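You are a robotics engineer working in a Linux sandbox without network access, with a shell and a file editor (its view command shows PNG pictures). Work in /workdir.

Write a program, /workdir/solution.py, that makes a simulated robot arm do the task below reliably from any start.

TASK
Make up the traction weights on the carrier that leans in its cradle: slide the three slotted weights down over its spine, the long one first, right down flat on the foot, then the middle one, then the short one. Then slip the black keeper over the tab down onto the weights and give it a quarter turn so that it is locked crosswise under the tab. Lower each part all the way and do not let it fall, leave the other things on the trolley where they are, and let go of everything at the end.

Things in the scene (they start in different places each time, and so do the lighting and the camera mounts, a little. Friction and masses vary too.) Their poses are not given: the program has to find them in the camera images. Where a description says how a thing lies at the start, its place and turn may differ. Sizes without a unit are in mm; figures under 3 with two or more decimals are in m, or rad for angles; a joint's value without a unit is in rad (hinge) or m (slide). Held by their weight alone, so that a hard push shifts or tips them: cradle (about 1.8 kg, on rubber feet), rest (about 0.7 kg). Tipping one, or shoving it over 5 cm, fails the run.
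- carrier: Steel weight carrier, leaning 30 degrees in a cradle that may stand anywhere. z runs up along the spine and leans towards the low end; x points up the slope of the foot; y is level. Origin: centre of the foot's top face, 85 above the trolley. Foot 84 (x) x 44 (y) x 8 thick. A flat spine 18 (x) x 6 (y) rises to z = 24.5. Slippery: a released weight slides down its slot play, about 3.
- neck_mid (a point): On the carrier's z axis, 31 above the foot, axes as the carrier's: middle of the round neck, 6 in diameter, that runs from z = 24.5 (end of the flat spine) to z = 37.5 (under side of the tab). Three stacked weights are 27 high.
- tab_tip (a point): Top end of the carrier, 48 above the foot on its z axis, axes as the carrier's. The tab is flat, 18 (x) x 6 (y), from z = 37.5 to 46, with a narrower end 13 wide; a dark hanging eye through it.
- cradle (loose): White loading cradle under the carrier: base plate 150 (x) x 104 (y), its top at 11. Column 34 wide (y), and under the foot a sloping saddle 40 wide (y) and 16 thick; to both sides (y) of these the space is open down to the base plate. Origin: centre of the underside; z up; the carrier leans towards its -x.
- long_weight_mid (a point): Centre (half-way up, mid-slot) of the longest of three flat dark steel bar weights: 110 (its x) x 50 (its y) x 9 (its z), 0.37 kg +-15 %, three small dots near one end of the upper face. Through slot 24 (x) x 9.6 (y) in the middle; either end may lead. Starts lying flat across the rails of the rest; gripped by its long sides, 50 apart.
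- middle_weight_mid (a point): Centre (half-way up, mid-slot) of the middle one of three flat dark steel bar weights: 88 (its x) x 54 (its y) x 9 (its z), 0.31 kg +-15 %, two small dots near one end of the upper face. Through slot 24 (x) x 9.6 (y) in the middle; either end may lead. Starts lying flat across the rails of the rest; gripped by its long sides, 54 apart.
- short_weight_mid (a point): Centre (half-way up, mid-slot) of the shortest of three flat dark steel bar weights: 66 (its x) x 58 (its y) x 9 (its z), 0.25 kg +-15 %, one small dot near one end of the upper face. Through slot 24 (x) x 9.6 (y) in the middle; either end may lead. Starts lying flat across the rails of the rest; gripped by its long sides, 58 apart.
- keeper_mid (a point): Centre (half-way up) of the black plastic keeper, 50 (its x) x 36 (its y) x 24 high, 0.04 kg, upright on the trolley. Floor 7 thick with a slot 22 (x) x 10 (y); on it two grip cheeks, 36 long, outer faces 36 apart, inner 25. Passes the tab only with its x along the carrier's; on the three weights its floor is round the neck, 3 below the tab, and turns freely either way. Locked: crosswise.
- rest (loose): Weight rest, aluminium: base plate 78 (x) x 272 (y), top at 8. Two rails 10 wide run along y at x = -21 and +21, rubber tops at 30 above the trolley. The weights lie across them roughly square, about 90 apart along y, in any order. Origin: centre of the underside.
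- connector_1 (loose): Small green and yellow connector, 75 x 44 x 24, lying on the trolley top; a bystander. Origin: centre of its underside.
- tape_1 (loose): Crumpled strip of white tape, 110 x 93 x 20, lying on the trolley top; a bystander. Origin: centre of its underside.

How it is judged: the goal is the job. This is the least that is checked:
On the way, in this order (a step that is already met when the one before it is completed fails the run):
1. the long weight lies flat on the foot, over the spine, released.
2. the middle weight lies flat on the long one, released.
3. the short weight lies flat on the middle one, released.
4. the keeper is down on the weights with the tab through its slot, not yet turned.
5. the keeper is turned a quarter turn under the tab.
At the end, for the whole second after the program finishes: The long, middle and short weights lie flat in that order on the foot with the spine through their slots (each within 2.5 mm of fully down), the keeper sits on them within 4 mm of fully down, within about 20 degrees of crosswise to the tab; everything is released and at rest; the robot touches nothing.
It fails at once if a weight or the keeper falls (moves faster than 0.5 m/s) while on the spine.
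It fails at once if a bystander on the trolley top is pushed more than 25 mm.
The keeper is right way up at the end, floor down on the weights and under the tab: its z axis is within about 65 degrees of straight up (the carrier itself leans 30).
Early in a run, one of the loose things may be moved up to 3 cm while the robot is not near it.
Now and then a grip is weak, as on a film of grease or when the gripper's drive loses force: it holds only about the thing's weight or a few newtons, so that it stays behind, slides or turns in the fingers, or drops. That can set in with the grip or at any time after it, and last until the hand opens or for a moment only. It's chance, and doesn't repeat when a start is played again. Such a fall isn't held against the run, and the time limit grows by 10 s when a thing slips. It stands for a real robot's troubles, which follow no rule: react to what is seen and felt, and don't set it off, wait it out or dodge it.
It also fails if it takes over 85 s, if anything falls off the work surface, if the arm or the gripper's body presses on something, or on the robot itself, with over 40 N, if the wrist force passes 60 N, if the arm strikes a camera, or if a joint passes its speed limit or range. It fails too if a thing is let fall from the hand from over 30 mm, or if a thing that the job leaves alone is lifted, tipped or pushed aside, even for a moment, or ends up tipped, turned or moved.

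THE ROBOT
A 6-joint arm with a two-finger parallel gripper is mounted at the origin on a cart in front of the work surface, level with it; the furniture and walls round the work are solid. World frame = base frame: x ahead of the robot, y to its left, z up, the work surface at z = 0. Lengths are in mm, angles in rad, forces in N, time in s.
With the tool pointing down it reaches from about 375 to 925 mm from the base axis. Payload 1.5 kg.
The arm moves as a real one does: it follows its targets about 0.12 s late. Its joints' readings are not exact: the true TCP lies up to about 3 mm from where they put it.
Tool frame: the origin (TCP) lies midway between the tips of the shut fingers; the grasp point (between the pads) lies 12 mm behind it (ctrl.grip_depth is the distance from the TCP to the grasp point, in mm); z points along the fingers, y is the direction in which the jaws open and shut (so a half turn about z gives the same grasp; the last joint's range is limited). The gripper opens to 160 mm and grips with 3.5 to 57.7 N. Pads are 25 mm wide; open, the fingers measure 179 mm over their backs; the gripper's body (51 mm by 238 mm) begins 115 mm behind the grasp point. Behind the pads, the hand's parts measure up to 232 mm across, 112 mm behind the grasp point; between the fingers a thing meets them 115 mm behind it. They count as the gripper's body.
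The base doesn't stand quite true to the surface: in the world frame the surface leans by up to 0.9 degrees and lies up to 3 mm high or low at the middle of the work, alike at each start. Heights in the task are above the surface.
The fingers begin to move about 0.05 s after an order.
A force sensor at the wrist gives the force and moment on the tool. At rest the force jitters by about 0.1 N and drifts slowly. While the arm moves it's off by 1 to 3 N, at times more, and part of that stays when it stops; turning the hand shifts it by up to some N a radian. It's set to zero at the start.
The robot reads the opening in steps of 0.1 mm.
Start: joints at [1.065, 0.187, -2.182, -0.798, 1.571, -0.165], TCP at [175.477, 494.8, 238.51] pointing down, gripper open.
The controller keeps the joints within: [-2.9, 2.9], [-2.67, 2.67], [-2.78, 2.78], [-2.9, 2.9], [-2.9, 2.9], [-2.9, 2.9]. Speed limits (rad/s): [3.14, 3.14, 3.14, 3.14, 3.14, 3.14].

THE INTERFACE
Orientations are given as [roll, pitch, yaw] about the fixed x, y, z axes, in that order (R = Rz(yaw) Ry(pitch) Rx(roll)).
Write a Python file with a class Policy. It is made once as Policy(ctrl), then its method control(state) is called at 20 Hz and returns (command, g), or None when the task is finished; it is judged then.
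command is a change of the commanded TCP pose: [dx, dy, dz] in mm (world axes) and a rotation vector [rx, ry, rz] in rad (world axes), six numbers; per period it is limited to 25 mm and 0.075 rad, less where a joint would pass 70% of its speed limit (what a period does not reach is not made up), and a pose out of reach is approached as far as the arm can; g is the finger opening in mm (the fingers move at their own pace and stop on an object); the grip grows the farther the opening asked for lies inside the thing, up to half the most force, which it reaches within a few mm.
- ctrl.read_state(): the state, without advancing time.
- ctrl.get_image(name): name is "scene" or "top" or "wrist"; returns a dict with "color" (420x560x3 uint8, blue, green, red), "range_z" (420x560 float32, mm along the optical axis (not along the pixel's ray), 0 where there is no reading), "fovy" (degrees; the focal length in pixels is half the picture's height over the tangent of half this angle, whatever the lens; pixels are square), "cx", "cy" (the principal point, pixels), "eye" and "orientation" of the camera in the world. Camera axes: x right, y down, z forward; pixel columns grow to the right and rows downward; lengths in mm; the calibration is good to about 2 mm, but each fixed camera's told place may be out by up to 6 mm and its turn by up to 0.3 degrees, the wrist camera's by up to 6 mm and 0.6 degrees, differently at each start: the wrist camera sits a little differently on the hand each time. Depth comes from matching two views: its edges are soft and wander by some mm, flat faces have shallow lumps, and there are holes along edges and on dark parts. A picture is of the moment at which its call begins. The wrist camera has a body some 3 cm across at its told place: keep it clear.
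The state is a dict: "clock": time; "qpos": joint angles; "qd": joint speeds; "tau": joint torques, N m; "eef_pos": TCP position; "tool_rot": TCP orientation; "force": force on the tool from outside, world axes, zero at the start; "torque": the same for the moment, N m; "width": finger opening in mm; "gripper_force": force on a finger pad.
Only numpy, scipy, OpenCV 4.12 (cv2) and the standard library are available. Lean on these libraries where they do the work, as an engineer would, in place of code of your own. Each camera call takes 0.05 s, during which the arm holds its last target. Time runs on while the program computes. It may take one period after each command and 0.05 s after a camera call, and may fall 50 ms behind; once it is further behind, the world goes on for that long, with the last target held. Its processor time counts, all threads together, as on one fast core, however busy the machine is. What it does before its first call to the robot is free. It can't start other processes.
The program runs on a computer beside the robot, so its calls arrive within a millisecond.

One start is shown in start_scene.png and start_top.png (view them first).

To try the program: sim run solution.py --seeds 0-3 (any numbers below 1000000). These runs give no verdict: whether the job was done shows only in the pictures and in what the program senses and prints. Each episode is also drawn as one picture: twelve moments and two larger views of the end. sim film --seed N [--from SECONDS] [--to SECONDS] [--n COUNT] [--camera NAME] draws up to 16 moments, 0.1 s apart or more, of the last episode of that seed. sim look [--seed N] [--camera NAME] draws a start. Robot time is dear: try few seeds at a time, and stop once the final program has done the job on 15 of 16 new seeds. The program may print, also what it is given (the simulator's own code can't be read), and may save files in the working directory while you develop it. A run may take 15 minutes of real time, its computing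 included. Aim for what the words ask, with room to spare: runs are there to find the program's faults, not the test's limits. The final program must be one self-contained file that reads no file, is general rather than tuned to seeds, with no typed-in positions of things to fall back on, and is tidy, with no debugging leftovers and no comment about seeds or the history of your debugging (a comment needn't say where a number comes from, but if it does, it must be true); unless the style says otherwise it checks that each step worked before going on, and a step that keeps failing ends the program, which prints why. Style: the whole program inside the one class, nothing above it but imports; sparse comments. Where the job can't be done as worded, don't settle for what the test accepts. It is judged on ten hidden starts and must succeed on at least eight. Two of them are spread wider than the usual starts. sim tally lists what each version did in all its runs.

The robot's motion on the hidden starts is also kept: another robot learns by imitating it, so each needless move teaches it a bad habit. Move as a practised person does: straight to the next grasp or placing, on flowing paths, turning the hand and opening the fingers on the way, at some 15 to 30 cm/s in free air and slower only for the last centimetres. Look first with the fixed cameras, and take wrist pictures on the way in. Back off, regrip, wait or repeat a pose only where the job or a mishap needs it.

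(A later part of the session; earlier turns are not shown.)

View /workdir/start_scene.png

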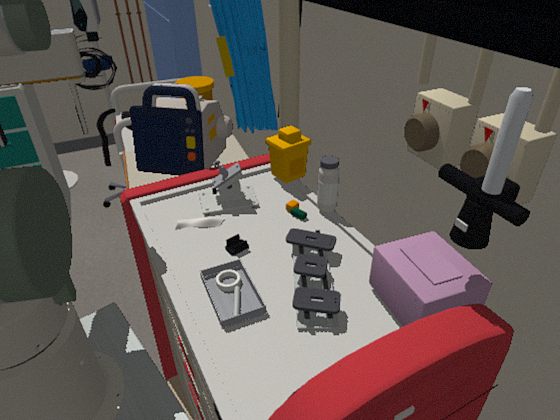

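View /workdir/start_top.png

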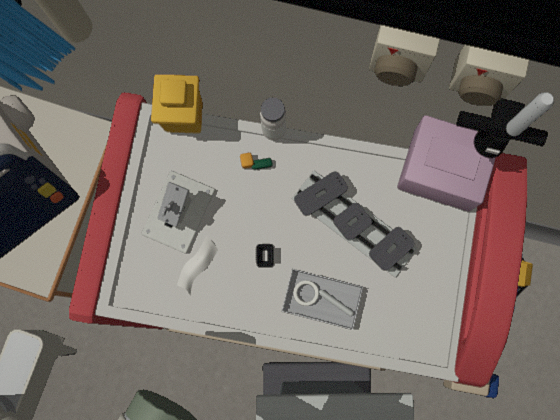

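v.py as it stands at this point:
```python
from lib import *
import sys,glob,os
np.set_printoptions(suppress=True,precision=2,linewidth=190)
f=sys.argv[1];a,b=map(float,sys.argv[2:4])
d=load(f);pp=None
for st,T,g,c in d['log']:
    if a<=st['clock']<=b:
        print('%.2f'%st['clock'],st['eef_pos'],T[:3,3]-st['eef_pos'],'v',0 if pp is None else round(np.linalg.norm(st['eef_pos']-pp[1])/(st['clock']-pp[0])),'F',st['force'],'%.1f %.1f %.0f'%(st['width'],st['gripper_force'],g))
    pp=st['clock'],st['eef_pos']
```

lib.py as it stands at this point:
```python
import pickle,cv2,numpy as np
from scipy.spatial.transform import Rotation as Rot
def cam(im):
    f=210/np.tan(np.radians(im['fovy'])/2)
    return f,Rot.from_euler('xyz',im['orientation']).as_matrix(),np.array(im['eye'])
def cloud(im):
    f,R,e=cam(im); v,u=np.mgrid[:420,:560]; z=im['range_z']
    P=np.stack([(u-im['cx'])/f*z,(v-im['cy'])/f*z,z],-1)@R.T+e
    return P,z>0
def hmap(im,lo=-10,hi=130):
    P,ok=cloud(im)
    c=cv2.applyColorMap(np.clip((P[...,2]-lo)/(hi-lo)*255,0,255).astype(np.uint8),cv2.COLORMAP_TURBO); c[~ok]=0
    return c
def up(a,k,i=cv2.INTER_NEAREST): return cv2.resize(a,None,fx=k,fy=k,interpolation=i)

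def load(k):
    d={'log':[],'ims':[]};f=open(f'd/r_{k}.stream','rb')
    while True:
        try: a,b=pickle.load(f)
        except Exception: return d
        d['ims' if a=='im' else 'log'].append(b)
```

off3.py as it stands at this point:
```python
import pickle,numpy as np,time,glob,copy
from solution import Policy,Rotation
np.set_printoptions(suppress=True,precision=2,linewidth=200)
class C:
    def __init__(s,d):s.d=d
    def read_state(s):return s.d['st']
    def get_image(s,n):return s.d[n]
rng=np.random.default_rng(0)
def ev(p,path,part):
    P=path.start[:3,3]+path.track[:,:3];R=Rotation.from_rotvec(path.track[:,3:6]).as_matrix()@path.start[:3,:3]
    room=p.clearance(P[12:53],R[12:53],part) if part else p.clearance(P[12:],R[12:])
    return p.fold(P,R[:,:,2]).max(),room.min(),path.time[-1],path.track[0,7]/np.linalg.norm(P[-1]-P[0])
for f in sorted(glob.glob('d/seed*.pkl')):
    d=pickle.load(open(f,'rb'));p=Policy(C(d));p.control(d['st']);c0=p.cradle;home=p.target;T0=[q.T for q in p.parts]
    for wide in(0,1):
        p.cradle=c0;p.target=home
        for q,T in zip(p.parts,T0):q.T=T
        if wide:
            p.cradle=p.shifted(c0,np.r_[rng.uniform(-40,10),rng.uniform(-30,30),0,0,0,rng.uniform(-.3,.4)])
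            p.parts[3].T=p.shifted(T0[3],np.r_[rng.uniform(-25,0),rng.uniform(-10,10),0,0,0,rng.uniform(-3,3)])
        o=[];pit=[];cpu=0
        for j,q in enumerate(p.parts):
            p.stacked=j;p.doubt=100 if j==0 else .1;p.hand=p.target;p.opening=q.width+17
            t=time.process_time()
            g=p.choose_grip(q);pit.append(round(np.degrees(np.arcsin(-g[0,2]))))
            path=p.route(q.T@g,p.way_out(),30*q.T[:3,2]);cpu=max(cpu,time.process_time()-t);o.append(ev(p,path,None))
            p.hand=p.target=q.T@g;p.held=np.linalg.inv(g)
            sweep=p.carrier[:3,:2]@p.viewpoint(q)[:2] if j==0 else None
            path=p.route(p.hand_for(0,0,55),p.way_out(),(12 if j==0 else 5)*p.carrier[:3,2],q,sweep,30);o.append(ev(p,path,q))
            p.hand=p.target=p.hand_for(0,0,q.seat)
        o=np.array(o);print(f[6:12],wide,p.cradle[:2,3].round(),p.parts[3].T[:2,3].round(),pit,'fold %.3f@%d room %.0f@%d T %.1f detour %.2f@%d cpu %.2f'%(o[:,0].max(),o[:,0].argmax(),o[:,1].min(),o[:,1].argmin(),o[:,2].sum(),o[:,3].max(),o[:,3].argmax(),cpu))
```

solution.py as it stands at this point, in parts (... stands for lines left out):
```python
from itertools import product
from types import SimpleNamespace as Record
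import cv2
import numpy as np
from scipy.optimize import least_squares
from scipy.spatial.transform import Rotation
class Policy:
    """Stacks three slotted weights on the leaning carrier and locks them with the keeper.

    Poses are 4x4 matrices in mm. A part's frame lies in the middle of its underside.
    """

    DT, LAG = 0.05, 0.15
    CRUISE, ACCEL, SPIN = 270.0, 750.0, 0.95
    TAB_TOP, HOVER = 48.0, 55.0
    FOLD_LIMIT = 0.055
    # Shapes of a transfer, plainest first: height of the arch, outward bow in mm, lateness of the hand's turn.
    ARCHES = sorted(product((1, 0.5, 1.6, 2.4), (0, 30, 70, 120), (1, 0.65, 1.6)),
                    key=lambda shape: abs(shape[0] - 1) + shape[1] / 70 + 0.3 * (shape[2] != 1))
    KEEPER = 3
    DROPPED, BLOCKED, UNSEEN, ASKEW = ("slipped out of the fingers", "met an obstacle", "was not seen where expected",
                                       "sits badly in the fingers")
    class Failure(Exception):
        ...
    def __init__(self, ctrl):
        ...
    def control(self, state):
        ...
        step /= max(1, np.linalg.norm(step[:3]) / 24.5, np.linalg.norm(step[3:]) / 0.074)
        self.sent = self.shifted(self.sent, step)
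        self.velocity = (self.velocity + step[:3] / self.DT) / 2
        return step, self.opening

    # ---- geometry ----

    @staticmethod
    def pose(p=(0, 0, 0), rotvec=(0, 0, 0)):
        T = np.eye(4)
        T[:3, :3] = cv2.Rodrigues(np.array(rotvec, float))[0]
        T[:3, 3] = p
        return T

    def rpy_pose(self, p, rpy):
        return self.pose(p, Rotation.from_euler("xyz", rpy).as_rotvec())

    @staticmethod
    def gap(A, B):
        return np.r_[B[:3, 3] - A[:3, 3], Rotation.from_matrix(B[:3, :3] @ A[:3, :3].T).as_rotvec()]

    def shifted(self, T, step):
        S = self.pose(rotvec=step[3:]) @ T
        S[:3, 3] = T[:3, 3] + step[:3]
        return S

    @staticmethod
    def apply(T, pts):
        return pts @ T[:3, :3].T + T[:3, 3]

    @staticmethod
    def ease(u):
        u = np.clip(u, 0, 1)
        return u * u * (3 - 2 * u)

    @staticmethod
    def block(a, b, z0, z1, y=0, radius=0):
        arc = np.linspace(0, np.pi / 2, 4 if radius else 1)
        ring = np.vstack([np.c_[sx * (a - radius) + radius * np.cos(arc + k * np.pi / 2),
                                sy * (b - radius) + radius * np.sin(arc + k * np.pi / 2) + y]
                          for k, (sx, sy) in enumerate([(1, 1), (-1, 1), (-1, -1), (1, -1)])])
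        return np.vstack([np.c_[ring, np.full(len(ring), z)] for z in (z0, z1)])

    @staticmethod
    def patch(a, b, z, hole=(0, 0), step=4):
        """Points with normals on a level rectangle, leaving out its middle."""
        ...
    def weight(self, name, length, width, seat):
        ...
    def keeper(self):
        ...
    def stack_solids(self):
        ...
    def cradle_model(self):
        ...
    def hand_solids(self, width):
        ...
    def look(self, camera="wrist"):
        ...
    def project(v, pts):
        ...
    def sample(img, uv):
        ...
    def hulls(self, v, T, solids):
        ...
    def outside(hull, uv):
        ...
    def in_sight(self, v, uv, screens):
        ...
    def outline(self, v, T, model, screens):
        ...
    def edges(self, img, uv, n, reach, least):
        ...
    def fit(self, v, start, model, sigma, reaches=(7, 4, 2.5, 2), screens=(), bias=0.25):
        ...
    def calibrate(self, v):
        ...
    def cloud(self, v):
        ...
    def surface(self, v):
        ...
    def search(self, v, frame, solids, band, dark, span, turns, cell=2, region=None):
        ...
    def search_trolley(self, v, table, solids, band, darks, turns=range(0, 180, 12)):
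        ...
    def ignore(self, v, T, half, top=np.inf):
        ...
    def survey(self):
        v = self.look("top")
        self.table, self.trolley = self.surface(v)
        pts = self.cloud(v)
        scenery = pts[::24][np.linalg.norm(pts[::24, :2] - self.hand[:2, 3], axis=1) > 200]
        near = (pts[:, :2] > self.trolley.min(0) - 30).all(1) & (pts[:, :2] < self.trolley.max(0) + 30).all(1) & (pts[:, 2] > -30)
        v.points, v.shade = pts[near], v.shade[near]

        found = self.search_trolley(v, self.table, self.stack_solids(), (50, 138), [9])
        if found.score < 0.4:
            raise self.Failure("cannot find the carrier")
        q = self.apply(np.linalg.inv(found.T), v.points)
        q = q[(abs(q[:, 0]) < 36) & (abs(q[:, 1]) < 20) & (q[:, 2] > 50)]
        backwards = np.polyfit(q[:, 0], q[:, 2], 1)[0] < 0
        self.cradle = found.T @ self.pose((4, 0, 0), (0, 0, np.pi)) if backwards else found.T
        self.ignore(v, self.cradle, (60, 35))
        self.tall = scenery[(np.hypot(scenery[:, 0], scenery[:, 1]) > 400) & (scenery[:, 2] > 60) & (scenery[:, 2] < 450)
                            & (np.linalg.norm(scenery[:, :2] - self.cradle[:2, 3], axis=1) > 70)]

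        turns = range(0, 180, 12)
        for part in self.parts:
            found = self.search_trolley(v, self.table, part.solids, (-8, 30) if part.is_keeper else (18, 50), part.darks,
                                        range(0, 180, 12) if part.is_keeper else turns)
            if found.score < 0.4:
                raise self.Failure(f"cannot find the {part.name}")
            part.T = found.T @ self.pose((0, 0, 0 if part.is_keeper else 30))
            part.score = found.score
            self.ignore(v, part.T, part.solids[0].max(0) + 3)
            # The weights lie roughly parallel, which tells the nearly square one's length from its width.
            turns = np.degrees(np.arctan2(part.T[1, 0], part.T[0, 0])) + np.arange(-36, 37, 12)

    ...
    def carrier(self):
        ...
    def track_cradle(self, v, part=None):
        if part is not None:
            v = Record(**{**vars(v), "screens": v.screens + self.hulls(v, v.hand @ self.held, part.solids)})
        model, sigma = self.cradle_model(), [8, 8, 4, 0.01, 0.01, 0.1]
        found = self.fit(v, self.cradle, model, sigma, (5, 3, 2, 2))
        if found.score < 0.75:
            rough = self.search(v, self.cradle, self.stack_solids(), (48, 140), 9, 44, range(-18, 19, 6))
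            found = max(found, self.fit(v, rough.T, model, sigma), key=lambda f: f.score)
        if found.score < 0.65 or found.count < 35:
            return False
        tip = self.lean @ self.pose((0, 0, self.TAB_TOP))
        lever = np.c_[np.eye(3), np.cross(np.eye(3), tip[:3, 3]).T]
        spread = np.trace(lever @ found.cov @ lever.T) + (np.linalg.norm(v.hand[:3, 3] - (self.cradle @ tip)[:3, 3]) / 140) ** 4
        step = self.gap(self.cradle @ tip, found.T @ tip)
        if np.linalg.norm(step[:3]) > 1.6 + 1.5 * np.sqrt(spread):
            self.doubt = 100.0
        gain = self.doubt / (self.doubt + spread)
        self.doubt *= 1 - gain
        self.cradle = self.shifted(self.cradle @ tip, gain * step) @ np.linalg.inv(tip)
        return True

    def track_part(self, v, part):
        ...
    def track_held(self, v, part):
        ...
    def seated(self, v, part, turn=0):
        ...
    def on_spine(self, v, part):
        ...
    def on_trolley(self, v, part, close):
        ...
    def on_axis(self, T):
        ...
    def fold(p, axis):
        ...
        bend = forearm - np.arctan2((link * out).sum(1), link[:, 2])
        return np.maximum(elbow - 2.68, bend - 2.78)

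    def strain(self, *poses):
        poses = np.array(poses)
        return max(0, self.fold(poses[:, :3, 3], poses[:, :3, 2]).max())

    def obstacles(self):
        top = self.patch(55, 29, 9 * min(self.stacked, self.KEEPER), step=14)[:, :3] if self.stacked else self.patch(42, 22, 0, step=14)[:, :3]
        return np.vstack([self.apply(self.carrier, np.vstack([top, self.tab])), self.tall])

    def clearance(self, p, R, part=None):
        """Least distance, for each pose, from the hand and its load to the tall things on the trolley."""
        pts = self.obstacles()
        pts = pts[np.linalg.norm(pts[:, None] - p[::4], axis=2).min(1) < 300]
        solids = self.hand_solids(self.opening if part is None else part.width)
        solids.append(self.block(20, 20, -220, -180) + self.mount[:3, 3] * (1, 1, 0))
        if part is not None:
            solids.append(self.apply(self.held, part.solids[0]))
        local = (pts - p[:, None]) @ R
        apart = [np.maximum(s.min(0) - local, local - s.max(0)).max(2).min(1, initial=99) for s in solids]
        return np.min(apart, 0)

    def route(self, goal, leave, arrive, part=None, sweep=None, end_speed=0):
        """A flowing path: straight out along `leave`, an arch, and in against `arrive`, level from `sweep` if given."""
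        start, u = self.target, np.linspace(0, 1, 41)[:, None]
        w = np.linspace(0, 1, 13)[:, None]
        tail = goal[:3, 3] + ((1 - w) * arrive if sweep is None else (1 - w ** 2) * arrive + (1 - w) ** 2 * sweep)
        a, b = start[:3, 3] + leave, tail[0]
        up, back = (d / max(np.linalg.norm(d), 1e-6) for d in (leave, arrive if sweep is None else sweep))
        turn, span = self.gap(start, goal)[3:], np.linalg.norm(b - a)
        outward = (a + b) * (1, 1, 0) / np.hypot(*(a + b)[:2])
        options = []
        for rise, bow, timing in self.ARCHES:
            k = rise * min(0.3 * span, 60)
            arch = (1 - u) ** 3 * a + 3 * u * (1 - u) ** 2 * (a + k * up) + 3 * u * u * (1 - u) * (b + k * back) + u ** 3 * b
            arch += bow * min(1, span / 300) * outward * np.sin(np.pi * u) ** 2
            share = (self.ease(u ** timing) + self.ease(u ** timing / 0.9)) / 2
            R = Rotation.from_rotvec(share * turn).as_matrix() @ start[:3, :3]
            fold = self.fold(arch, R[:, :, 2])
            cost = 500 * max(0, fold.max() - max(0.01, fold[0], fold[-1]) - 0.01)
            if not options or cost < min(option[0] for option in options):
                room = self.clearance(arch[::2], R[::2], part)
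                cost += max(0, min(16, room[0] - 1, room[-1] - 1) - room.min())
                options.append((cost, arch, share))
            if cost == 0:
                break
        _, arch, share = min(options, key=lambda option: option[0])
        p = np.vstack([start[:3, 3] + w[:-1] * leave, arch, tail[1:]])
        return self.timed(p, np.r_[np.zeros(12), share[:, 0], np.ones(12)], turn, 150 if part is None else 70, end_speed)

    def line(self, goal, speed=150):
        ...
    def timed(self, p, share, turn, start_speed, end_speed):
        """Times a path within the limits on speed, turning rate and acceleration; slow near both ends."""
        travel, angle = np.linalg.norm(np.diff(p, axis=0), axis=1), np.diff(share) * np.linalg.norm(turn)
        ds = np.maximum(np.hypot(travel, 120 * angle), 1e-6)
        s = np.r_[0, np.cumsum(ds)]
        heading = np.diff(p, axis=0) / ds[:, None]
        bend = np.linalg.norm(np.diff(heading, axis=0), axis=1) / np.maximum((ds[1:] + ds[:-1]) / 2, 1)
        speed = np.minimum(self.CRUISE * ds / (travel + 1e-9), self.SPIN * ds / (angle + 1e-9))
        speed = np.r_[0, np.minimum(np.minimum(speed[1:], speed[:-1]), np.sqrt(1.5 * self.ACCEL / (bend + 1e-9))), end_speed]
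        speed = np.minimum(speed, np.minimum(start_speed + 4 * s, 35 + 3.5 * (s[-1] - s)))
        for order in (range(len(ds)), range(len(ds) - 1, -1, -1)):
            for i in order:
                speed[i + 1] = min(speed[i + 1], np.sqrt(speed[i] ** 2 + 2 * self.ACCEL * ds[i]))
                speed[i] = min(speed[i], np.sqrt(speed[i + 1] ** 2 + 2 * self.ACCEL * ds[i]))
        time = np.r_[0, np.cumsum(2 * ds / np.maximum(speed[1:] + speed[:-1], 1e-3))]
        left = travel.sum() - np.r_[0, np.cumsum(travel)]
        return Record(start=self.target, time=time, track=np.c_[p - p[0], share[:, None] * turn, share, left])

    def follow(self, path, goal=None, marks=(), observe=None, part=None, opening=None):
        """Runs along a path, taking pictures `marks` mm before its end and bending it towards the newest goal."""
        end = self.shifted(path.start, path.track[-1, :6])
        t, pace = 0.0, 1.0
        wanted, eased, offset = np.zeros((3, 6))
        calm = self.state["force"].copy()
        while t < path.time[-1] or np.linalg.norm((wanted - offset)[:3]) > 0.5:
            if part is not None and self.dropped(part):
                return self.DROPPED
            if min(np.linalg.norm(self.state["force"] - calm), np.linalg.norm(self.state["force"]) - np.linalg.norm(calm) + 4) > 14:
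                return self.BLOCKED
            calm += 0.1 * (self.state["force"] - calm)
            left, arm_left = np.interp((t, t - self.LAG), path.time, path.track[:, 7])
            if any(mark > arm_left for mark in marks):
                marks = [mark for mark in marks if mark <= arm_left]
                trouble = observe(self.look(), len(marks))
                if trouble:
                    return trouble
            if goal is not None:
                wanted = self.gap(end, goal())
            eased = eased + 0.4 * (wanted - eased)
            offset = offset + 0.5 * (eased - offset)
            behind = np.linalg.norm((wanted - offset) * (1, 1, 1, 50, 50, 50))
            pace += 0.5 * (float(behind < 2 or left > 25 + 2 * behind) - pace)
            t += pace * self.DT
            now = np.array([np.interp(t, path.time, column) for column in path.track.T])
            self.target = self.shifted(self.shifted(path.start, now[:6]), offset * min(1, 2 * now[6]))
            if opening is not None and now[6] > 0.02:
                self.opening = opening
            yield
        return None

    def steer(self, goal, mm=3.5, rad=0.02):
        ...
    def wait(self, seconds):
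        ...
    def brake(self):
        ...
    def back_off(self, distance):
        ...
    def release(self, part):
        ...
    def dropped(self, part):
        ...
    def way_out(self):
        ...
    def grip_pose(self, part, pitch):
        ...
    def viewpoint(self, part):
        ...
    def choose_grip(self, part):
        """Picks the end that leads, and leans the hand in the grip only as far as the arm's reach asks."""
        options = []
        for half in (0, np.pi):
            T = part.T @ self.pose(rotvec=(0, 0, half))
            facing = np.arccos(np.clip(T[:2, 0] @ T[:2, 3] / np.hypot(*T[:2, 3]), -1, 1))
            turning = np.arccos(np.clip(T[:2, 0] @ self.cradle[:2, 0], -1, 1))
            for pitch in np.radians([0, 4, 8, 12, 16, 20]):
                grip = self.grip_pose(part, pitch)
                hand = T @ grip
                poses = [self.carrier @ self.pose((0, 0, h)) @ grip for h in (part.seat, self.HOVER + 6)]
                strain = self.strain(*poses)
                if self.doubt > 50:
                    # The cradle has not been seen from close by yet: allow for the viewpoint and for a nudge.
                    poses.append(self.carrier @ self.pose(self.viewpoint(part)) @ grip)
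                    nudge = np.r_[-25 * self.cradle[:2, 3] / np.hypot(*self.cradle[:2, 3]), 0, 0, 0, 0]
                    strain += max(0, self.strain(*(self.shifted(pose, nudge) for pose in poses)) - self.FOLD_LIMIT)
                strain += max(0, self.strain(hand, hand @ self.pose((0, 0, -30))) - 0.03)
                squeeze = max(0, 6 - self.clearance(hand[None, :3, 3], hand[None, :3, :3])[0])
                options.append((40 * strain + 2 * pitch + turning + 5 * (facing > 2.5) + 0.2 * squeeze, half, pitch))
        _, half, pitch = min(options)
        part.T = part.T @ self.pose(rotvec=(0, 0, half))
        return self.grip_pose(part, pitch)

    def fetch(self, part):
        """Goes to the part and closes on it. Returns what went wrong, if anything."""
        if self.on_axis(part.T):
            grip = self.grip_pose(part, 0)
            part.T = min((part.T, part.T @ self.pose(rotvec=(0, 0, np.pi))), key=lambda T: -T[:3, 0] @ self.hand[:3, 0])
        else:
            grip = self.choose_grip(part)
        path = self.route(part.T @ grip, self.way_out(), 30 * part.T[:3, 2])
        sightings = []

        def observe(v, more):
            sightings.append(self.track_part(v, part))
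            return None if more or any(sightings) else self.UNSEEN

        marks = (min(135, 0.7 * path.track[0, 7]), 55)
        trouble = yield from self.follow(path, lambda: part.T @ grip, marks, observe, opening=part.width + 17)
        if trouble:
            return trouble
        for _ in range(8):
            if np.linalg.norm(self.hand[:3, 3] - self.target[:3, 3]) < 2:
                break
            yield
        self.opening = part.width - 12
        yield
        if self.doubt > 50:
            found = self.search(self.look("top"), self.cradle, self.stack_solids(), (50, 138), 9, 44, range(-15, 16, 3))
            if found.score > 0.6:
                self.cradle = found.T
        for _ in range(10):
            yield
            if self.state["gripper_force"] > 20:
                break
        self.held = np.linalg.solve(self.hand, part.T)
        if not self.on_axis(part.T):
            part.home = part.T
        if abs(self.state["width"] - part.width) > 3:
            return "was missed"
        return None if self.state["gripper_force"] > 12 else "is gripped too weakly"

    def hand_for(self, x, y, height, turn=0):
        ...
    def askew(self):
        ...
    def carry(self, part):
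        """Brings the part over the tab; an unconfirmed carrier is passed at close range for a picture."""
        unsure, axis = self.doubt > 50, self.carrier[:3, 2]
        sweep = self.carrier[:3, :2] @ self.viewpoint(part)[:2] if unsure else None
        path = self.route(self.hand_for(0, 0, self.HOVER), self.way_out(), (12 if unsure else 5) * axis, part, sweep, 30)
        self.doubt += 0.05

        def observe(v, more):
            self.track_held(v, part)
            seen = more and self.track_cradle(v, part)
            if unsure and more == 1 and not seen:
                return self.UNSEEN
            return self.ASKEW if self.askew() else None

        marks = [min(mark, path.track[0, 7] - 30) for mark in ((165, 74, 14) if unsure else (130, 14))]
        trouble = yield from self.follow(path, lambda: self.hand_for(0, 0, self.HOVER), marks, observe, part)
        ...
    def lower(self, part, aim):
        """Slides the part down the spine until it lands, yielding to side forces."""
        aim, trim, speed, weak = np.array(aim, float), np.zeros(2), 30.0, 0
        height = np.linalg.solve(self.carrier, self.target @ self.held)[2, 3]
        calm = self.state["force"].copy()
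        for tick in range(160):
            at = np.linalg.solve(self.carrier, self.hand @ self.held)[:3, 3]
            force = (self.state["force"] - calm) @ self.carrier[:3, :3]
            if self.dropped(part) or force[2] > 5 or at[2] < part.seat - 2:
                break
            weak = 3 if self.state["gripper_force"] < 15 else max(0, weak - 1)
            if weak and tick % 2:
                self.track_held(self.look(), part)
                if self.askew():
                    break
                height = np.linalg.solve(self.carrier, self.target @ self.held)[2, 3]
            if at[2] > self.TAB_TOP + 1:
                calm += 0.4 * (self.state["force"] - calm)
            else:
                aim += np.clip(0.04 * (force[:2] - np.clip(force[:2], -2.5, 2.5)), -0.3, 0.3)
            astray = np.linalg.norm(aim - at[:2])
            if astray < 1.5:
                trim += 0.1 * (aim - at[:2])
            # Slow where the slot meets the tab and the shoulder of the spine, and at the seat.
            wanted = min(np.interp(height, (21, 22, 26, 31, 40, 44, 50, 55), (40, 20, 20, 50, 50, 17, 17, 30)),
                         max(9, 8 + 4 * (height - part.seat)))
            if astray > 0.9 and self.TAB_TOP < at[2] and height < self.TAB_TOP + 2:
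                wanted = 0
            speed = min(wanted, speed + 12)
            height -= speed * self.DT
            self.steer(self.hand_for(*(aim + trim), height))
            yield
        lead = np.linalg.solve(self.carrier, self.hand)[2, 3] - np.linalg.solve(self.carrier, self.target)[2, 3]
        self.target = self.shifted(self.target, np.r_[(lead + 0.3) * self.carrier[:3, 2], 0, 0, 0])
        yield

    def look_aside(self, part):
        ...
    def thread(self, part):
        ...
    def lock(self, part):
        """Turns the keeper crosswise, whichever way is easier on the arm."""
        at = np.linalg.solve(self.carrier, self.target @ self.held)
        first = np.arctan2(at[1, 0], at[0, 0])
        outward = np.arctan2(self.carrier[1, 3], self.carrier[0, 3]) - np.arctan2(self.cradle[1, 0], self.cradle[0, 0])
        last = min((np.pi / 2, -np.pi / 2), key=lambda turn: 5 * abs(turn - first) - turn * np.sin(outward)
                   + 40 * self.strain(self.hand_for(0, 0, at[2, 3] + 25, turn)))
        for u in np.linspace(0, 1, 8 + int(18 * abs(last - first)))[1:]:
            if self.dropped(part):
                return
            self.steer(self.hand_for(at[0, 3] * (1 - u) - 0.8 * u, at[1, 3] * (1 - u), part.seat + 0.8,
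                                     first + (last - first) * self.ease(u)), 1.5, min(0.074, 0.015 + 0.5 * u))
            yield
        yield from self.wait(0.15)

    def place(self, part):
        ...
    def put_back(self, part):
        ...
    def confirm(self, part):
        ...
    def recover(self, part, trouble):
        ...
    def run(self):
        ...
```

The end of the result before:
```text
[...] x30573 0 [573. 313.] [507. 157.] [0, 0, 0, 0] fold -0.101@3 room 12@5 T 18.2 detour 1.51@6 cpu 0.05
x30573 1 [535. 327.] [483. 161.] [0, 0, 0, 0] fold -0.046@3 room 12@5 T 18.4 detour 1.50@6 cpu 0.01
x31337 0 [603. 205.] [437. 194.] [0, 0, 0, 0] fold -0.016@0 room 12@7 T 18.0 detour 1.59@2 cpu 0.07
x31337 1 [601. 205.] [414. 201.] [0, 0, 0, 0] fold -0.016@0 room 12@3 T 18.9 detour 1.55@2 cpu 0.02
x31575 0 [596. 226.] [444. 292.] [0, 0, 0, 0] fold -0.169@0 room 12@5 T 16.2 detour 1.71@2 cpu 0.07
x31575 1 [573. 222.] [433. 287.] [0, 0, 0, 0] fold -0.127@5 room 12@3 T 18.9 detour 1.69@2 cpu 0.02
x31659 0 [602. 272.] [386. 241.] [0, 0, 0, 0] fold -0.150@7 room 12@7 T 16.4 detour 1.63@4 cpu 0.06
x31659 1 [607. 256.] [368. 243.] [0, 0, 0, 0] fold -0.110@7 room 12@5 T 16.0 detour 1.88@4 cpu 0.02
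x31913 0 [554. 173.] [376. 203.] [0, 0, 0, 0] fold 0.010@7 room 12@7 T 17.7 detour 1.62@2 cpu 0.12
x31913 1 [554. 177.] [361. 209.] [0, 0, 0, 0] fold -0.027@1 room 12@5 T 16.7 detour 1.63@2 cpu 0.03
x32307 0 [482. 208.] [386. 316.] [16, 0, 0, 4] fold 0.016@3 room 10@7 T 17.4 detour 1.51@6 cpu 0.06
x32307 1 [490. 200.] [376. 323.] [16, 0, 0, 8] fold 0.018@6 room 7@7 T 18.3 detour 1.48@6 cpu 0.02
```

```bash
cd /workdir; python3 - <<'E'
s=open('solution.py').read()
def sub(a,b):
    global s
    assert s.count(a)==1,a;s=s.replace(a,b)
sub('''                cost += max(0, min(16, room[0] - 1, room[-1] - 1) - room.min())
''','''                cost += max(0, min(16, room[0] - 1, room[-1] - 1) - room.min()) ** 2
''')
sub('''                strain = self.strain(*poses)
''','''                poses.append(self.carrier @ self.pose(self.viewpoint(part) * (1, 0.5, 1)) @ grip)
                strain = self.strain(*poses[:2]) + max(0, self.strain(poses[2]) - 0.02)
''')
sub("            part.score = found.score\n","")
open('solution.py','w').write(s)
E
python3 off3.py | awk '{print}' | grep -v "room 12" ; python3 mkdev.py; sim run dev.py --seeds 8-15 | grep -v drawn
```

```text
3.pkl 0 [493. 203.] [376. 196.] [16, 4, 4, 8] fold 0.007@6 room 7@7 T 17.6 detour 1.87@6 cpu 0.08
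3.pkl 1 [468. 198.] [354. 199.] [20, 12, 12, 12] fold 0.042@7 room 1@3 T 17.4 detour 1.87@6 cpu 0.05
5.pkl 0 [471. 153.] [437. 305.] [20, 20, 20, 16] fold 0.040@1 room -6@3 T 17.2 detour 1.65@6 cpu 0.13
5.pkl 1 [465. 146.] [431. 306.] [20, 20, 20, 12] fold 0.062@1 room -6@3 T 15.9 detour 1.56@2 cpu 0.05
x28754 1 [493. 240.] [376. 288.] [12, 0, 0, 0] fold 0.013@3 room 11@6 T 17.3 detour 1.90@6 cpu 0.04
x29056 0 [565. 228.] [408. 219.] [0, 0, 0, 0] fold -0.070@5 room 10@0 T 17.1 detour 1.44@6 cpu 0.06
x29056 1 [542. 207.] [403. 213.] [0, 0, 0, 0] fold -0.023@5 room 10@0 T 17.3 detour 1.48@6 cpu 0.02
x32307 0 [482. 208.] [386. 316.] [16, 8, 8, 4] fold 0.014@7 room 5@3 T 17.1 detour 1.49@6 cpu 0.06
x32307 1 [490. 200.] [376. 323.] [16, 8, 8, 8] fold -0.004@5 room 5@3 T 18.0 detour 1.47@4 cpu 0.02
seed 8: ran (32.17 s, 0.17 s of it while the program computed)
  peaks (forces smoothed over 0.04 s; joint_speed as a share of its limit): {'wrist_N': 9.52, 'joint_speed': 0.53}
  printed:
    log 291853
    qmin [-2.68 -2.28] q6 -1.0 0.62 cradle [534. 169. -20.] | p8 h-0.4/F2 e[0.1 -0.2] p0 h-0.2/F2 e[0.1 -0.1] p0 h-0.2/F2 e[-0.1 0.2] p0 h-2.8/F1 e[-0. 0.]
seed 9: ran (30.53 s, 0.13 s of it while the program computed)
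  peaks (forces smoothed over 0.04 s; joint_speed as a share of its limit): {'wrist_N': 10.42, 'joint_speed': 0.54}
  printed:
    log 290647
    qmin [-2.65 -2.46] q6 -1.53 0.43 cradle [552. 171.   6.] | p0 h-0.6/F2 e[-1.2-0. ] p0 h-0.3/F2 e[0.4 -0.2] p0 h-0.4/F3 e[-0.3 0.1] p0 h0.2/F2 e[0. -0.]
seed 10: ran (32.99 s, 0.14 s of it while the program computed)
  peaks (forces smoothed over 0.04 s; joint_speed as a share of its limit): {'wrist_N': 8.9, 'joint_speed': 0.43}
  printed:
    log 305735
    qmin [-2.58 -2.09] q6 -0.78 0.83 cradle [563. 308. -19.] | p0 h-0.5/F2 e[0.1 -0.6] p0 h-0.1/F1 e[0.3 -0.1] p0 h-0.3/F1 e[0.30.2] p0 h-0.5/F1 e[-0.-0.]
seed 11: ran (34.54 s, 0.14 s of it while the program computed)
  peaks (forces smoothed over 0.04 s; joint_speed as a share of its limit): {'wrist_N': 8.28, 'joint_speed': 0.42}
  printed:
    log 293652
    qmin [-2.69 -2.18] q6 -0.77 1.98 cradle [593. 257. -24.] | p0 h-0.4/F1 e[-0.9-0.5] p0 h-0.3/F2 e[0.7 -0.4] p0 h-0.2/F1 e[-0.1 0.1] p0 h-0.2/F1 e[0. -0.]
seed 12: ran (33.42 s, 0.12 s of it while the program computed)
  peaks (forces smoothed over 0.04 s; joint_speed as a share of its limit): {'wrist_N': 10.0, 'joint_speed': 0.48}
  printed:
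    log 297703
    qmin [-2.6  -2.21] q6 -0.91 0.7 cradle [568. 239. -18.] | p0 h-0.7/F1 e[-0.3-0. ] p0 h-0.3/F2 e[-0.1 0.1] p0 h-0.4/F2 e[0.5 -0.1] p0 h0.0/F2 e[0. -0.]
seed 13: ran (30.96 s, 0.11 s of it while the program computed)
  peaks (forces smoothed over 0.04 s; joint_speed as a share of its limit): {'wrist_N': 9.61, 'joint_speed': 0.44}
  printed:
    log 316594
    qmin [-2.54 -2.11] q6 -0.94 1.34 cradle [586. 269. -15.] | p0 h0.1/F1 e[0.30.1] p0 h-0.1/F2 e[-0.4-0.2] p0 h-0.1/F2 e[0.2 -0.1] p0 h0.3/F3 e[0. -0.]
seed 14: ran (33.62 s, 0.12 s of it while the program computed)
  peaks (forces smoothed over 0.04 s; joint_speed as a share of its limit): {'wrist_N': 8.38, 'joint_speed': 0.45}
  printed:
    log 292481
    qmin [-2.66 -2.57] q6 -1.59 1.49 cradle [572. 219.   9.] | p0 h-0.3/F2 e[-0.2-0.3] p0 h-0.1/F2 e[0.2 -0.3] p0 h-0.3/F2 e[-0.6-0.2] p0 WEAK@25.6 h0.7/F1 e[-0. 0.]
seed 15: ran (30.78 s, 0.13 s of it while the program computed)
  peaks (forces smoothed over 0.04 s; joint_speed as a share of its limit): {'wrist_N': 9.89, 'joint_speed': 0.56}
  printed:
    log 296233
    qmin [-2.72 -2.43] q6 -0.86 0.89 cradle [494. 189. -22.] | p0 h-0.6/F2 e[-0.5 0.1] p0 h-0.1/F2 e[-0.  0.2] p0 h-0.4/F2 e[0.4 -0.2] p0 h0.0/F2 e[0. -0.]
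8 run
```

```bash
cd /workdir; python3 - <<'E'
s=open('solution.py').read()
i=s.index("        if part is not None:\n            solids.append");j=s.index("        return np.min(apart, 0)")
s=s[:i]+'''        local = (pts - p[:, None]) @ R
        boxes = [(solid, local) for solid in solids]
        if part is not None:
            boxes.append((part.solids[0], self.apply(np.linalg.inv(self.held), local)))
        apart = [np.maximum(box.min(0) - q, q - box.max(0)).max(2).min(1, initial=99) for box, q in boxes]
'''+s[j:]
open('solution.py','w').write(s)
E
python3 off3.py | grep -v "room 12"; tail -14 d/r_291853.txt | cut -c1-190; tail -14 d/r_292481.txt| cut -c1-190; python3 v.py 292481 25.3 27 | cut -c1-120
```

View /workdir/pics/film_24_8.png

```text
3.pkl 0 [493. 203.] [376. 196.] [16, 4, 4, 8] fold 0.007@6 room 11@0 T 17.7 detour 1.87@6 cpu 0.10
3.pkl 1 [468. 198.] [354. 199.] [20, 12, 12, 12] fold 0.042@7 room 6@6 T 17.5 detour 1.87@6 cpu 0.05
x28754 1 [493. 240.] [376. 288.] [12, 0, 0, 0] fold 0.013@3 room 11@6 T 17.3 detour 1.90@6 cpu 0.04
x29056 0 [565. 228.] [408. 219.] [0, 0, 0, 0] fold -0.070@5 room 10@0 T 17.1 detour 1.44@6 cpu 0.06
x29056 1 [542. 207.] [403. 213.] [0, 0, 0, 0] fold -0.023@5 room 10@0 T 17.3 detour 1.48@6 cpu 0.02
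 21.73 follow [534.15 169.03] T 2.13 L 266.25 w 69.83 gf 0.0
 22.98 part False ['0.00/21', '0.00/21'] im 22 [405.79 287.64   6.11   1.     0.39  39.  ] hand [ -2. -59. 117.]
 23.52 part True ['1.00/114'] im 23 [405.34 291.23   1.5    2.68   0.09  39.27] hand [-1. -6. 64.]
 24.18   -> None
 24.38 follow [534.15 169.03] T 1.93 L 243.48 w 35.82 gf 28.78
 25.32 held True ['0.96/77'] im 24 [ -0.13   0.31 -12.39   0.5   -0.1   -0.68] on carrier [-94.91  47.48  80.02  15.08  12.57  35.5 ]
 25.32 cradle True ['0.93/142'] im 24 meas [-0.23  0.48 -0.29 -0.23 -0.04 -0.58] est [513.55 175.76 125.8    0.39 -28.95 -19.97] doubt 0.11 hand [-91.  46.  92.]
 26.27 held True ['0.96/75'] im 25 [ -0.32   0.13 -12.21  -0.38   0.73  -0.58] on carrier [-0.59  0.75 64.98 -0.72  0.94  0.29]
 26.43   -> None
 28.12 lower 24.19 F [0.59 1.19 3.3 ]
 28.12 held True ['0.97/62'] im 26 [-0.65  0.24 -9.33 -0.33  0.76 -0.89] on carrier [ 0.01  0.19 27.07  0.08 -0.04 -0.32]
 30.23 seated True ['1.00/106'] im 27 [-1.44 -0.07 27.04  0.21  1.18 90.98]
 30.23 follow [534.2  169.13] T 0.59 L 40.0 w 48.02 gf 0.0
 30.88   -> None
 23.62 part False ['0.44/8', '0.53/10'] im 22 [423.07 184.4    5.18  -0.55   0.76 -72.  ] hand [  4.  57. 121.]
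 24.47 part True ['0.32/29', '1.00/82'] im 23 [408.95 184.26   0.5   -0.57   0.82 -72.55] hand [ 4. 18. 63.]
 25.22   -> None
 25.42 follow [571.35 218.73] T 2.26 L 228.55 w 35.82 gf 28.83
 25.62 WEAK 9.56
 26.42 held True ['0.99/79'] im 24 [  0.2    0.2  -11.98   0.22  -0.24  -0.57] on carrier [-105.74   -4.57   76.27  -18.87    7.34  -54.96]
 26.42 cradle True ['0.86/137'] im 24 meas [ 0.93  0.41 -0.51 -0.26 -0.36 -0.46] est [549.75 213.56 125.87   0.84 -29.38   9.04] doubt 0.11 hand [-102.   -4.   88.]
 27.67 held True ['1.00/78'] im 25 [ -3.62   0.1  -14.39  -0.27   6.46  -0.5 ] on carrier [-4.33  0.62 61.77 -0.52  6.74 -0.2 ]
 28.02   -> None
 29.57 lower 27.71 F [0.76 0.71 8.05]
 29.57 held True ['1.00/60'] im 26 [ -4.81   0.55 -14.88  -0.67   7.37  -1.13] on carrier [-0.18  0.49 27.09 -0.33  0.72 -0.62]
 31.67 seated True ['0.96/117'] im 27 [-1.12 -0.79 27.15 -0.59  0.9  91.59]
 31.67 follow [571.8  218.86] T 0.59 L 40.0 w 47.91 gf 0.0
 32.32   -> None
25.32 [408.75 183.94  12.25] [0.4  0.2  0.25] v 7 F [-0.04  0.19 -0.48] 48.6 0.0 24
25.37 [409.02 184.06  12.43] [0.13 0.08 0.08] v 7 F [-0.19  0.02 -0.62] 40.5 0.0 24
25.42 [409.21 184.16  12.6 ] [-0.07 -0.02  1.43] v 6 F [-0.03  0.15 -0.56] 35.8 28.8 24
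25.47 [409.17 184.16  12.56] [-0.03 -0.02  3.8 ] v 1 F [-0.24  0.08 -0.42] 35.8 28.8 24
25.52 [409.15 184.13  12.72] [-0.   0.   8.1] v 3 F [-0.38  0.3  -1.27] 35.8 28.8 24
25.57 [409.24 184.1   13.67] [-0.09  0.04 12.86] v 19 F [-0.46  0.04 -1.73] 35.8 28.8 24
25.62 [409.22 184.1   15.78] [-0.07  0.03 17.72] v 42 F [ 0.06  0.43 -1.99] 35.9 9.6 24
25.67 [408.77 183.97  19.49] [ 0.38  0.16 22.52] v 75 F [-0.37  0.22 -1.96] 35.9 5.8 24
25.72 [408.68 184.02  24.96] [ 1.58  0.35 27.01] v 109 F [-0.19  0.73 -1.48] 35.9 5.5 24
25.77 [408.63 183.95  31.75] [ 4.28  0.99 29.35] v 136 F [-0.49  0.15 -1.79] 35.9 5.4 24
25.82 [408.95 183.91  40.08] [ 6.89  1.66 28.2 ] v 167 F [-1.22  0.11 -2.07] 35.9 5.4 24
25.87 [410.87 183.99  50.12] [ 7.95  2.22 24.19] v 204 F [-0.46 -0.65 -0.28] 35.9 5.4 24
25.92 [414.2  184.92  60.39] [ 7.66  1.94 19.37] v 217 F [ 0.59  0.69 -0.08] 35.9 5.4 24
25.97 [417.51 185.94  69.01] [ 7.41  1.58 15.75] v 186 F [0.37 0.01 0.16] 35.9 5.4 24
26.02 [420.27 186.73  75.66] [ 7.74  1.46 13.78] v 145 F [-0.35 -0.3   0.08] 35.9 5.4 24
26.07 [422.49 187.35  80.81] [ 8.65  1.5  13.06] v 113 F [-0.18  0.14 -0.34] 35.9 5.4 24
26.12 [424.75 187.92  85.32] [ 9.55  1.6  12.76] v 102 F [-0.03  0.53 -0.67] 35.9 5.4 24
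26.17 [427.61 188.59  89.88] [ 9.88  1.62 12.24] v 108 F [-0.16  0.61 -0.87] 35.9 5.4 24
26.22 [430.61 189.29  94.23] [10.09  1.61 11.77] v 107 F [ 0.65  0.71 -0.6 ] 35.9 5.4 24
26.27 [433.63 189.97  98.35] [10.31  1.62 11.4 ] v 103 F [0.38 0.49 0.1 ] 35.9 5.4 24
26.32 [436.73 190.66 102.35] [10.49  1.63 11.02] v 102 F [ 0.78 -0.06 -0.63] 35.9 5.4 24
26.37 [439.87 191.35 106.27] [10.66  1.65 10.58] v 102 F [ 0.01 -0.07 -0.74] 35.9 5.4 24
26.42 [443.3  192.12 110.48] [10.61  1.58  9.73] v 110 F [ 0.33  0.47 -0.29] 35.9 5.4 24
26.52 [448.99 193.55 116.78] [8.35 0.84 6.67] v 86 F [-0.45  0.72 -0.39] 35.9 5.4 24
26.57 [450.65 193.62 118.5 ] [10.15  1.48  8.1 ] v 48 F [-0.29  0.18 -1.25] 35.9 5.4 24
26.62 [453.47 194.12 121.3 ] [10.82  1.71  8.37] v 80 F [ 0.28  1.11 -0.6 ] 35.9 5.4 24
26.67 [456.88 194.92 124.61] [10.94  1.65  8.02] v 97 F [-0.05  0.79 -1.2 ] 35.9 5.4 24
26.72 [460.29 195.72 127.73] [11.11  1.61  7.78] v 94 F [-0.28  0.5  -0.75] 35.9 5.4 24
26.77 [463.72 196.52 130.75] [11.32  1.57  7.55] v 93 F [-0.45 -0.19 -0.47] 35.9 5.4 24
26.82 [467.22 197.3  133.68] [11.52  1.57  7.31] v 93 F [-0.45  0.14 -0.2 ] 35.9 5.4 24
26.87 [470.76 198.1  136.53] [11.75  1.57  7.05] v 92 F [-0.38 -1.18 -0.83] 35.9 5.4 24
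26.92 [474.18 199.2  139.3 ] [12.18  1.28  6.75] v 91 F [-0.48 -0.03 -0.3 ] 35.9 5.4 24
26.97 [477.49 200.16 141.87] [12.83  1.15  6.51] v 86 F [-0.7  -0.08 -0.33] 35.9 5.4 24
```

```text
The path /workdir/pics/film_24_8.png does not exist. Please provide a valid path.
```

```bash
cd /workdir; python3 - <<'E'
s=open('solution.py').read()
def rep(a,b,new):
    global s
    i=s.index(a);j=s.index(b,i) if b else len(s);s=s[:i]+new+s[j:]
def sub(a,b):
    global s
    assert s.count(a)==1,a;s=s.replace(a,b)
rep("    @staticmethod\n    def fold(","    def obstacles(",'''    @staticmethod
    def joints(p, R):
        """The arm's joint angles, in its working posture, for arrays of TCP positions and rotations."""
        upper, fore, axis = 420.47, 333.94, R[:, :, 2]
        wrist = p - 275.17 * axis
        base = np.arctan2(wrist[:, 1], wrist[:, 0]) - np.arcsin(86.33 / np.hypot(wrist[:, 0], wrist[:, 1]))
        out, side = np.c_[np.cos(base), np.sin(base), 0 * base], np.c_[-np.sin(base), np.cos(base), 0 * base]
        link = np.cross(axis, side)
        link /= np.linalg.norm(link, axis=1)[:, None]
        r, z = ((wrist - 206.47 * link) * out).sum(1), (wrist - 206.47 * link)[:, 2] - 339.56
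        elbow = np.arccos(np.clip((r * r + z * z - upper ** 2 - fore ** 2) / (2 * upper * fore), -1, 1))
        slope = np.arctan2(r, z) + np.arctan2(upper * np.sin(elbow), fore + upper * np.cos(elbow))
        return np.c_[base, slope - elbow, -elbow, np.arctan2((link * out).sum(1), link[:, 2]) - slope,
                     np.arccos(-(axis * side).sum(1)), np.arctan2(-(link * R[:, :, 1]).sum(1), (link * R[:, :, 0]).sum(1))]

    def fold(self, p, R):
        """How far the elbow or the wrist would be bent past an angle that keeps the arm clear of itself."""
        return (abs(self.joints(p, R)) - (2.7, 2.4, 2.68, 2.78, 2.7, 2.7)).max(1)

    def strain(self, *poses):
        poses = np.array(poses)
        return max(0, self.fold(poses[:, :3, 3], poses[:, :3, :3]).max())

''')
sub("self.fold(arch, R[:, :, 2])","self.fold(arch, R)")
sub('''        speed = np.minimum(self.CRUISE * ds / (travel + 1e-9), self.SPIN * ds / (angle + 1e-9))
''','''        q = self.joints(p, Rotation.from_rotvec(share[:, None] * turn).as_matrix() @ self.target[:3, :3])
        swing = abs(np.diff(np.unwrap(q, axis=0), axis=0)).max(1)
        speed = ds / np.max([travel / self.CRUISE, angle / self.SPIN, swing / self.JOINT_SPEED, 1e-9 + 0 * ds], 0)
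''')
sub("CRUISE, ACCEL, SPIN = 270.0, 750.0, 0.95","CRUISE, ACCEL, SPIN, JOINT_SPEED = 270.0, 750.0, 1.2, 1.6")
sub('''            facing = np.arccos(np.clip(T[:2, 0] @ T[:2, 3] / np.hypot(*T[:2, 3]), -1, 1))
''','');sub(" + 5 * (facing > 2.5)","")
sub("trouble = observe(self.look(), len(marks))","trouble = observe(self.look(), marks)")
sub('''        def observe(v, more):
            sightings.append(self.track_part(v, part))
            return None if more or any(sightings) else self.UNSEEN
''','''        def observe(v, marks):
            sightings.append(self.track_part(v, part))
            if marks and sightings == [False]:
                marks.append(85)
            return None if marks or any(sightings) else self.UNSEEN
''')
sub("marks = (min(135, 0.7 * path.track[0, 7]), 55)","marks = (min(135, 0.45 * path.track[0, 7]), 55)")
sub('''        def observe(v, more):
            self.track_held(v, part)
            seen = more and self.track_cradle(v, part)
            if unsure and more == 1 and not seen:''','''        def observe(v, marks):
            self.track_held(v, part)
            seen = marks and self.track_cradle(v, part)
            if unsure and len(marks) == 1 and not seen:''')
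sub('''        outward = np.arctan2(self.carrier[1, 3], self.carrier[0, 3]) - np.arctan2(self.cradle[1, 0], self.cradle[0, 0])
        last = min((np.pi / 2, -np.pi / 2), key=lambda turn: 5 * abs(turn - first) - turn * np.sin(outward)
''','''        last = min((np.pi / 2, -np.pi / 2), key=lambda turn: 5 * abs(turn - first) - 0.5 * turn * self.state["qpos"][5]
''')
sub("        for _ in range(8):\n            if np.linalg.norm(self.hand[:3, 3] - self.target[:3, 3]) < 2:\n                break\n            yield\n","""        for tick in range(14):
            if np.linalg.norm(self.hand[:3, 3] - self.target[:3, 3]) < 2:
                break
            if tick == 7 and np.linalg.norm(self.state["force"]) < 6:
                # A step the controller cut short is never made up, so the tally of steps may be off.
                self.sent = self.hand.copy()
            yield
""")
sub('''            if astray < 1.5:
                trim += 0.1 * (aim - at[:2])''','''            if astray < 1.5 or speed == 0:
                trim += 0.1 * (aim - at[:2])''')
open('solution.py','w').write(s)
E
sed -i 's/p.fold(P,R\[:,:,2\])/p.fold(P,R)/' off3.py; python3 off3.py | grep -v "room 12"
python3 - <<'E'
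from lib import *
from solution import Policy
L=load(292481)['log'];P=np.array([l[0]['eef_pos'] for l in L]);R=Rot.from_euler('xyz',[l[0]['tool_rot'] for l in L]).as_matrix()
print(abs(Policy.joints(P,R)-np.array([l[0]['qpos'] for l in L])).max(0))
E
cat > inj.txt <<'E'
    PLAN=PLANX
    def control2(s,st): pass
    def dropped(s,part):
        return super().dropped(part)
_c=Policy.control
def control(s,st):
    r=_c(s,st)
    if r is None: return r
    j=min(s.stacked,3);part=s.parts[j];kind=s.PLAN.get(j);s.done=getattr(s,'done',{})
    if kind and s.held is not None and s.opening<part.width and abs(st['width']-part.width)<1 and j not in s.done and st['gripper_force']>20:
        at=np.linalg.solve(s.carrier,s.hand@s.held)[:3,3];lift=s.hand[2,3]-part.T[2,3]
        if (kind=='stay' and lift>1.5) or (kind=='spine' and np.hypot(*at[:2])<3 and at[2]<part.seat+11) or (kind=='air' and lift>70) or (kind=='low' and lift>part.tips+16) or (kind=='weak' and lift>20):
            s.done[j]=st['clock'];s.say('INJECT',kind)
    if j in s.done and kind=='weak':
        if s.opening>part.width:s.done[j]=-9
        if s.done[j]>0: return r[0],part.width-.02
    elif j in s.done and st['clock']<s.done[j]+.3: return r[0],max(r[1],part.width+2)
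    return r
Policy.control=control
E
t(){ sed "s/PLANX/$1/" inj.txt > inj1.txt; python3 mkdev.py inj1.txt; sim run dev.py --seeds $2; }; t "{0:'stay',1:'spine',2:'low',3:'spine'}" 16;  t "{0:'air',1:'air',2:'air',3:'air'}" 17
```

```text
3.pkl 0 [493. 203.] [376. 196.] [16, 4, 4, 8] fold 0.007@6 room 11@0 T 16.5 detour 1.87@6 cpu 0.09
3.pkl 1 [468. 198.] [354. 199.] [20, 12, 12, 12] fold 0.042@7 room 6@6 T 16.7 detour 1.87@6 cpu 0.05
x28754 1 [493. 240.] [376. 288.] [12, 0, 0, 0] fold 0.013@3 room 11@6 T 17.0 detour 1.90@6 cpu 0.05
x29056 0 [565. 228.] [408. 219.] [0, 0, 0, 0] fold -0.070@5 room 10@0 T 16.7 detour 1.44@6 cpu 0.06
x29056 1 [542. 207.] [403. 213.] [0, 0, 0, 0] fold -0.023@5 room 10@0 T 16.7 detour 1.48@6 cpu 0.02
[5.27355937e-16 1.88737914e-15 1.33226763e-15 2.66453526e-15
 8.88178420e-16 7.77156117e-16]
seed 16: ran (37.27 s, 0.12 s of it while the program computed)
  peaks (forces smoothed over 0.04 s; joint_speed as a share of its limit): {'wrist_N': 7.27, 'joint_speed': 0.46}
  printed:
    log 290560
    The long weight slipped out of the fingers.
    The short weight slipped out of the fingers.
    qmin [-2.59 -2.24] q6 -1.01 0.81 cradle [558. 263. -12.] | p0 WEAK@4.0 slipped@4.4 p0 h-0.5/F2 e[0.2 -0.6] p0 WEAK@17.2 h-3.6/F2 e[-0.  0.1] p0 WEAK@21.0 slipped@21.4 p0 h-0.4/F1 e[-0.3-0.4] p0 h-2.9/F1 e[-0.-0.]
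seed 16 drawn, picture: /workdir/pics/film_47_16.png
1 run
seed 17: ran (26.93 s, 0.33 s of it while the program computed)
  peaks (forces smoothed over 0.04 s; joint_speed as a share of its limit): {'wrist_N': 27.59, 'joint_speed': 0.51}
  printed:
    numpy/_core/fromnumeric.py:3860: RuntimeWarning: Mean of empty slice.
      return _methods._mean(a, axis=axis, dtype=dtype,
    numpy/_core/_methods.py:144: RuntimeWarning: invalid value encountered in scalar divide
      ret = ret.dtype.type(ret / rcount)
    log 313372
    The long weight slipped out of the fingers.
    The middle weight slipped out of the fingers.
    The middle weight slipped out of the fingers.
    The middle weight met an obstacle.
    The middle weight met an obstacle.
    The middle weight met an obstacle.
    Stopped: the middle weight could not be placed in five tries
    qmin [-2.7  -2.59] q6 -0.17 0.95 cradle [599. 203. -10.] | p0 WEAK@4.8 slipped@5.1 p0 h-0.4/F2 e[-0.3-0.6] p0 WEAK@16.4 slipped@16.5 unconfirmed p0 WEAK@19.1 slipped@19.5 unconfirmed p0 met an @21.5 unconfirmed p20 met an @23.2 unconfirmed p20 met an @24.7 unconfirmed
seed 17 drawn, picture: /workdir/pics/film_48_17.png
1 run
```

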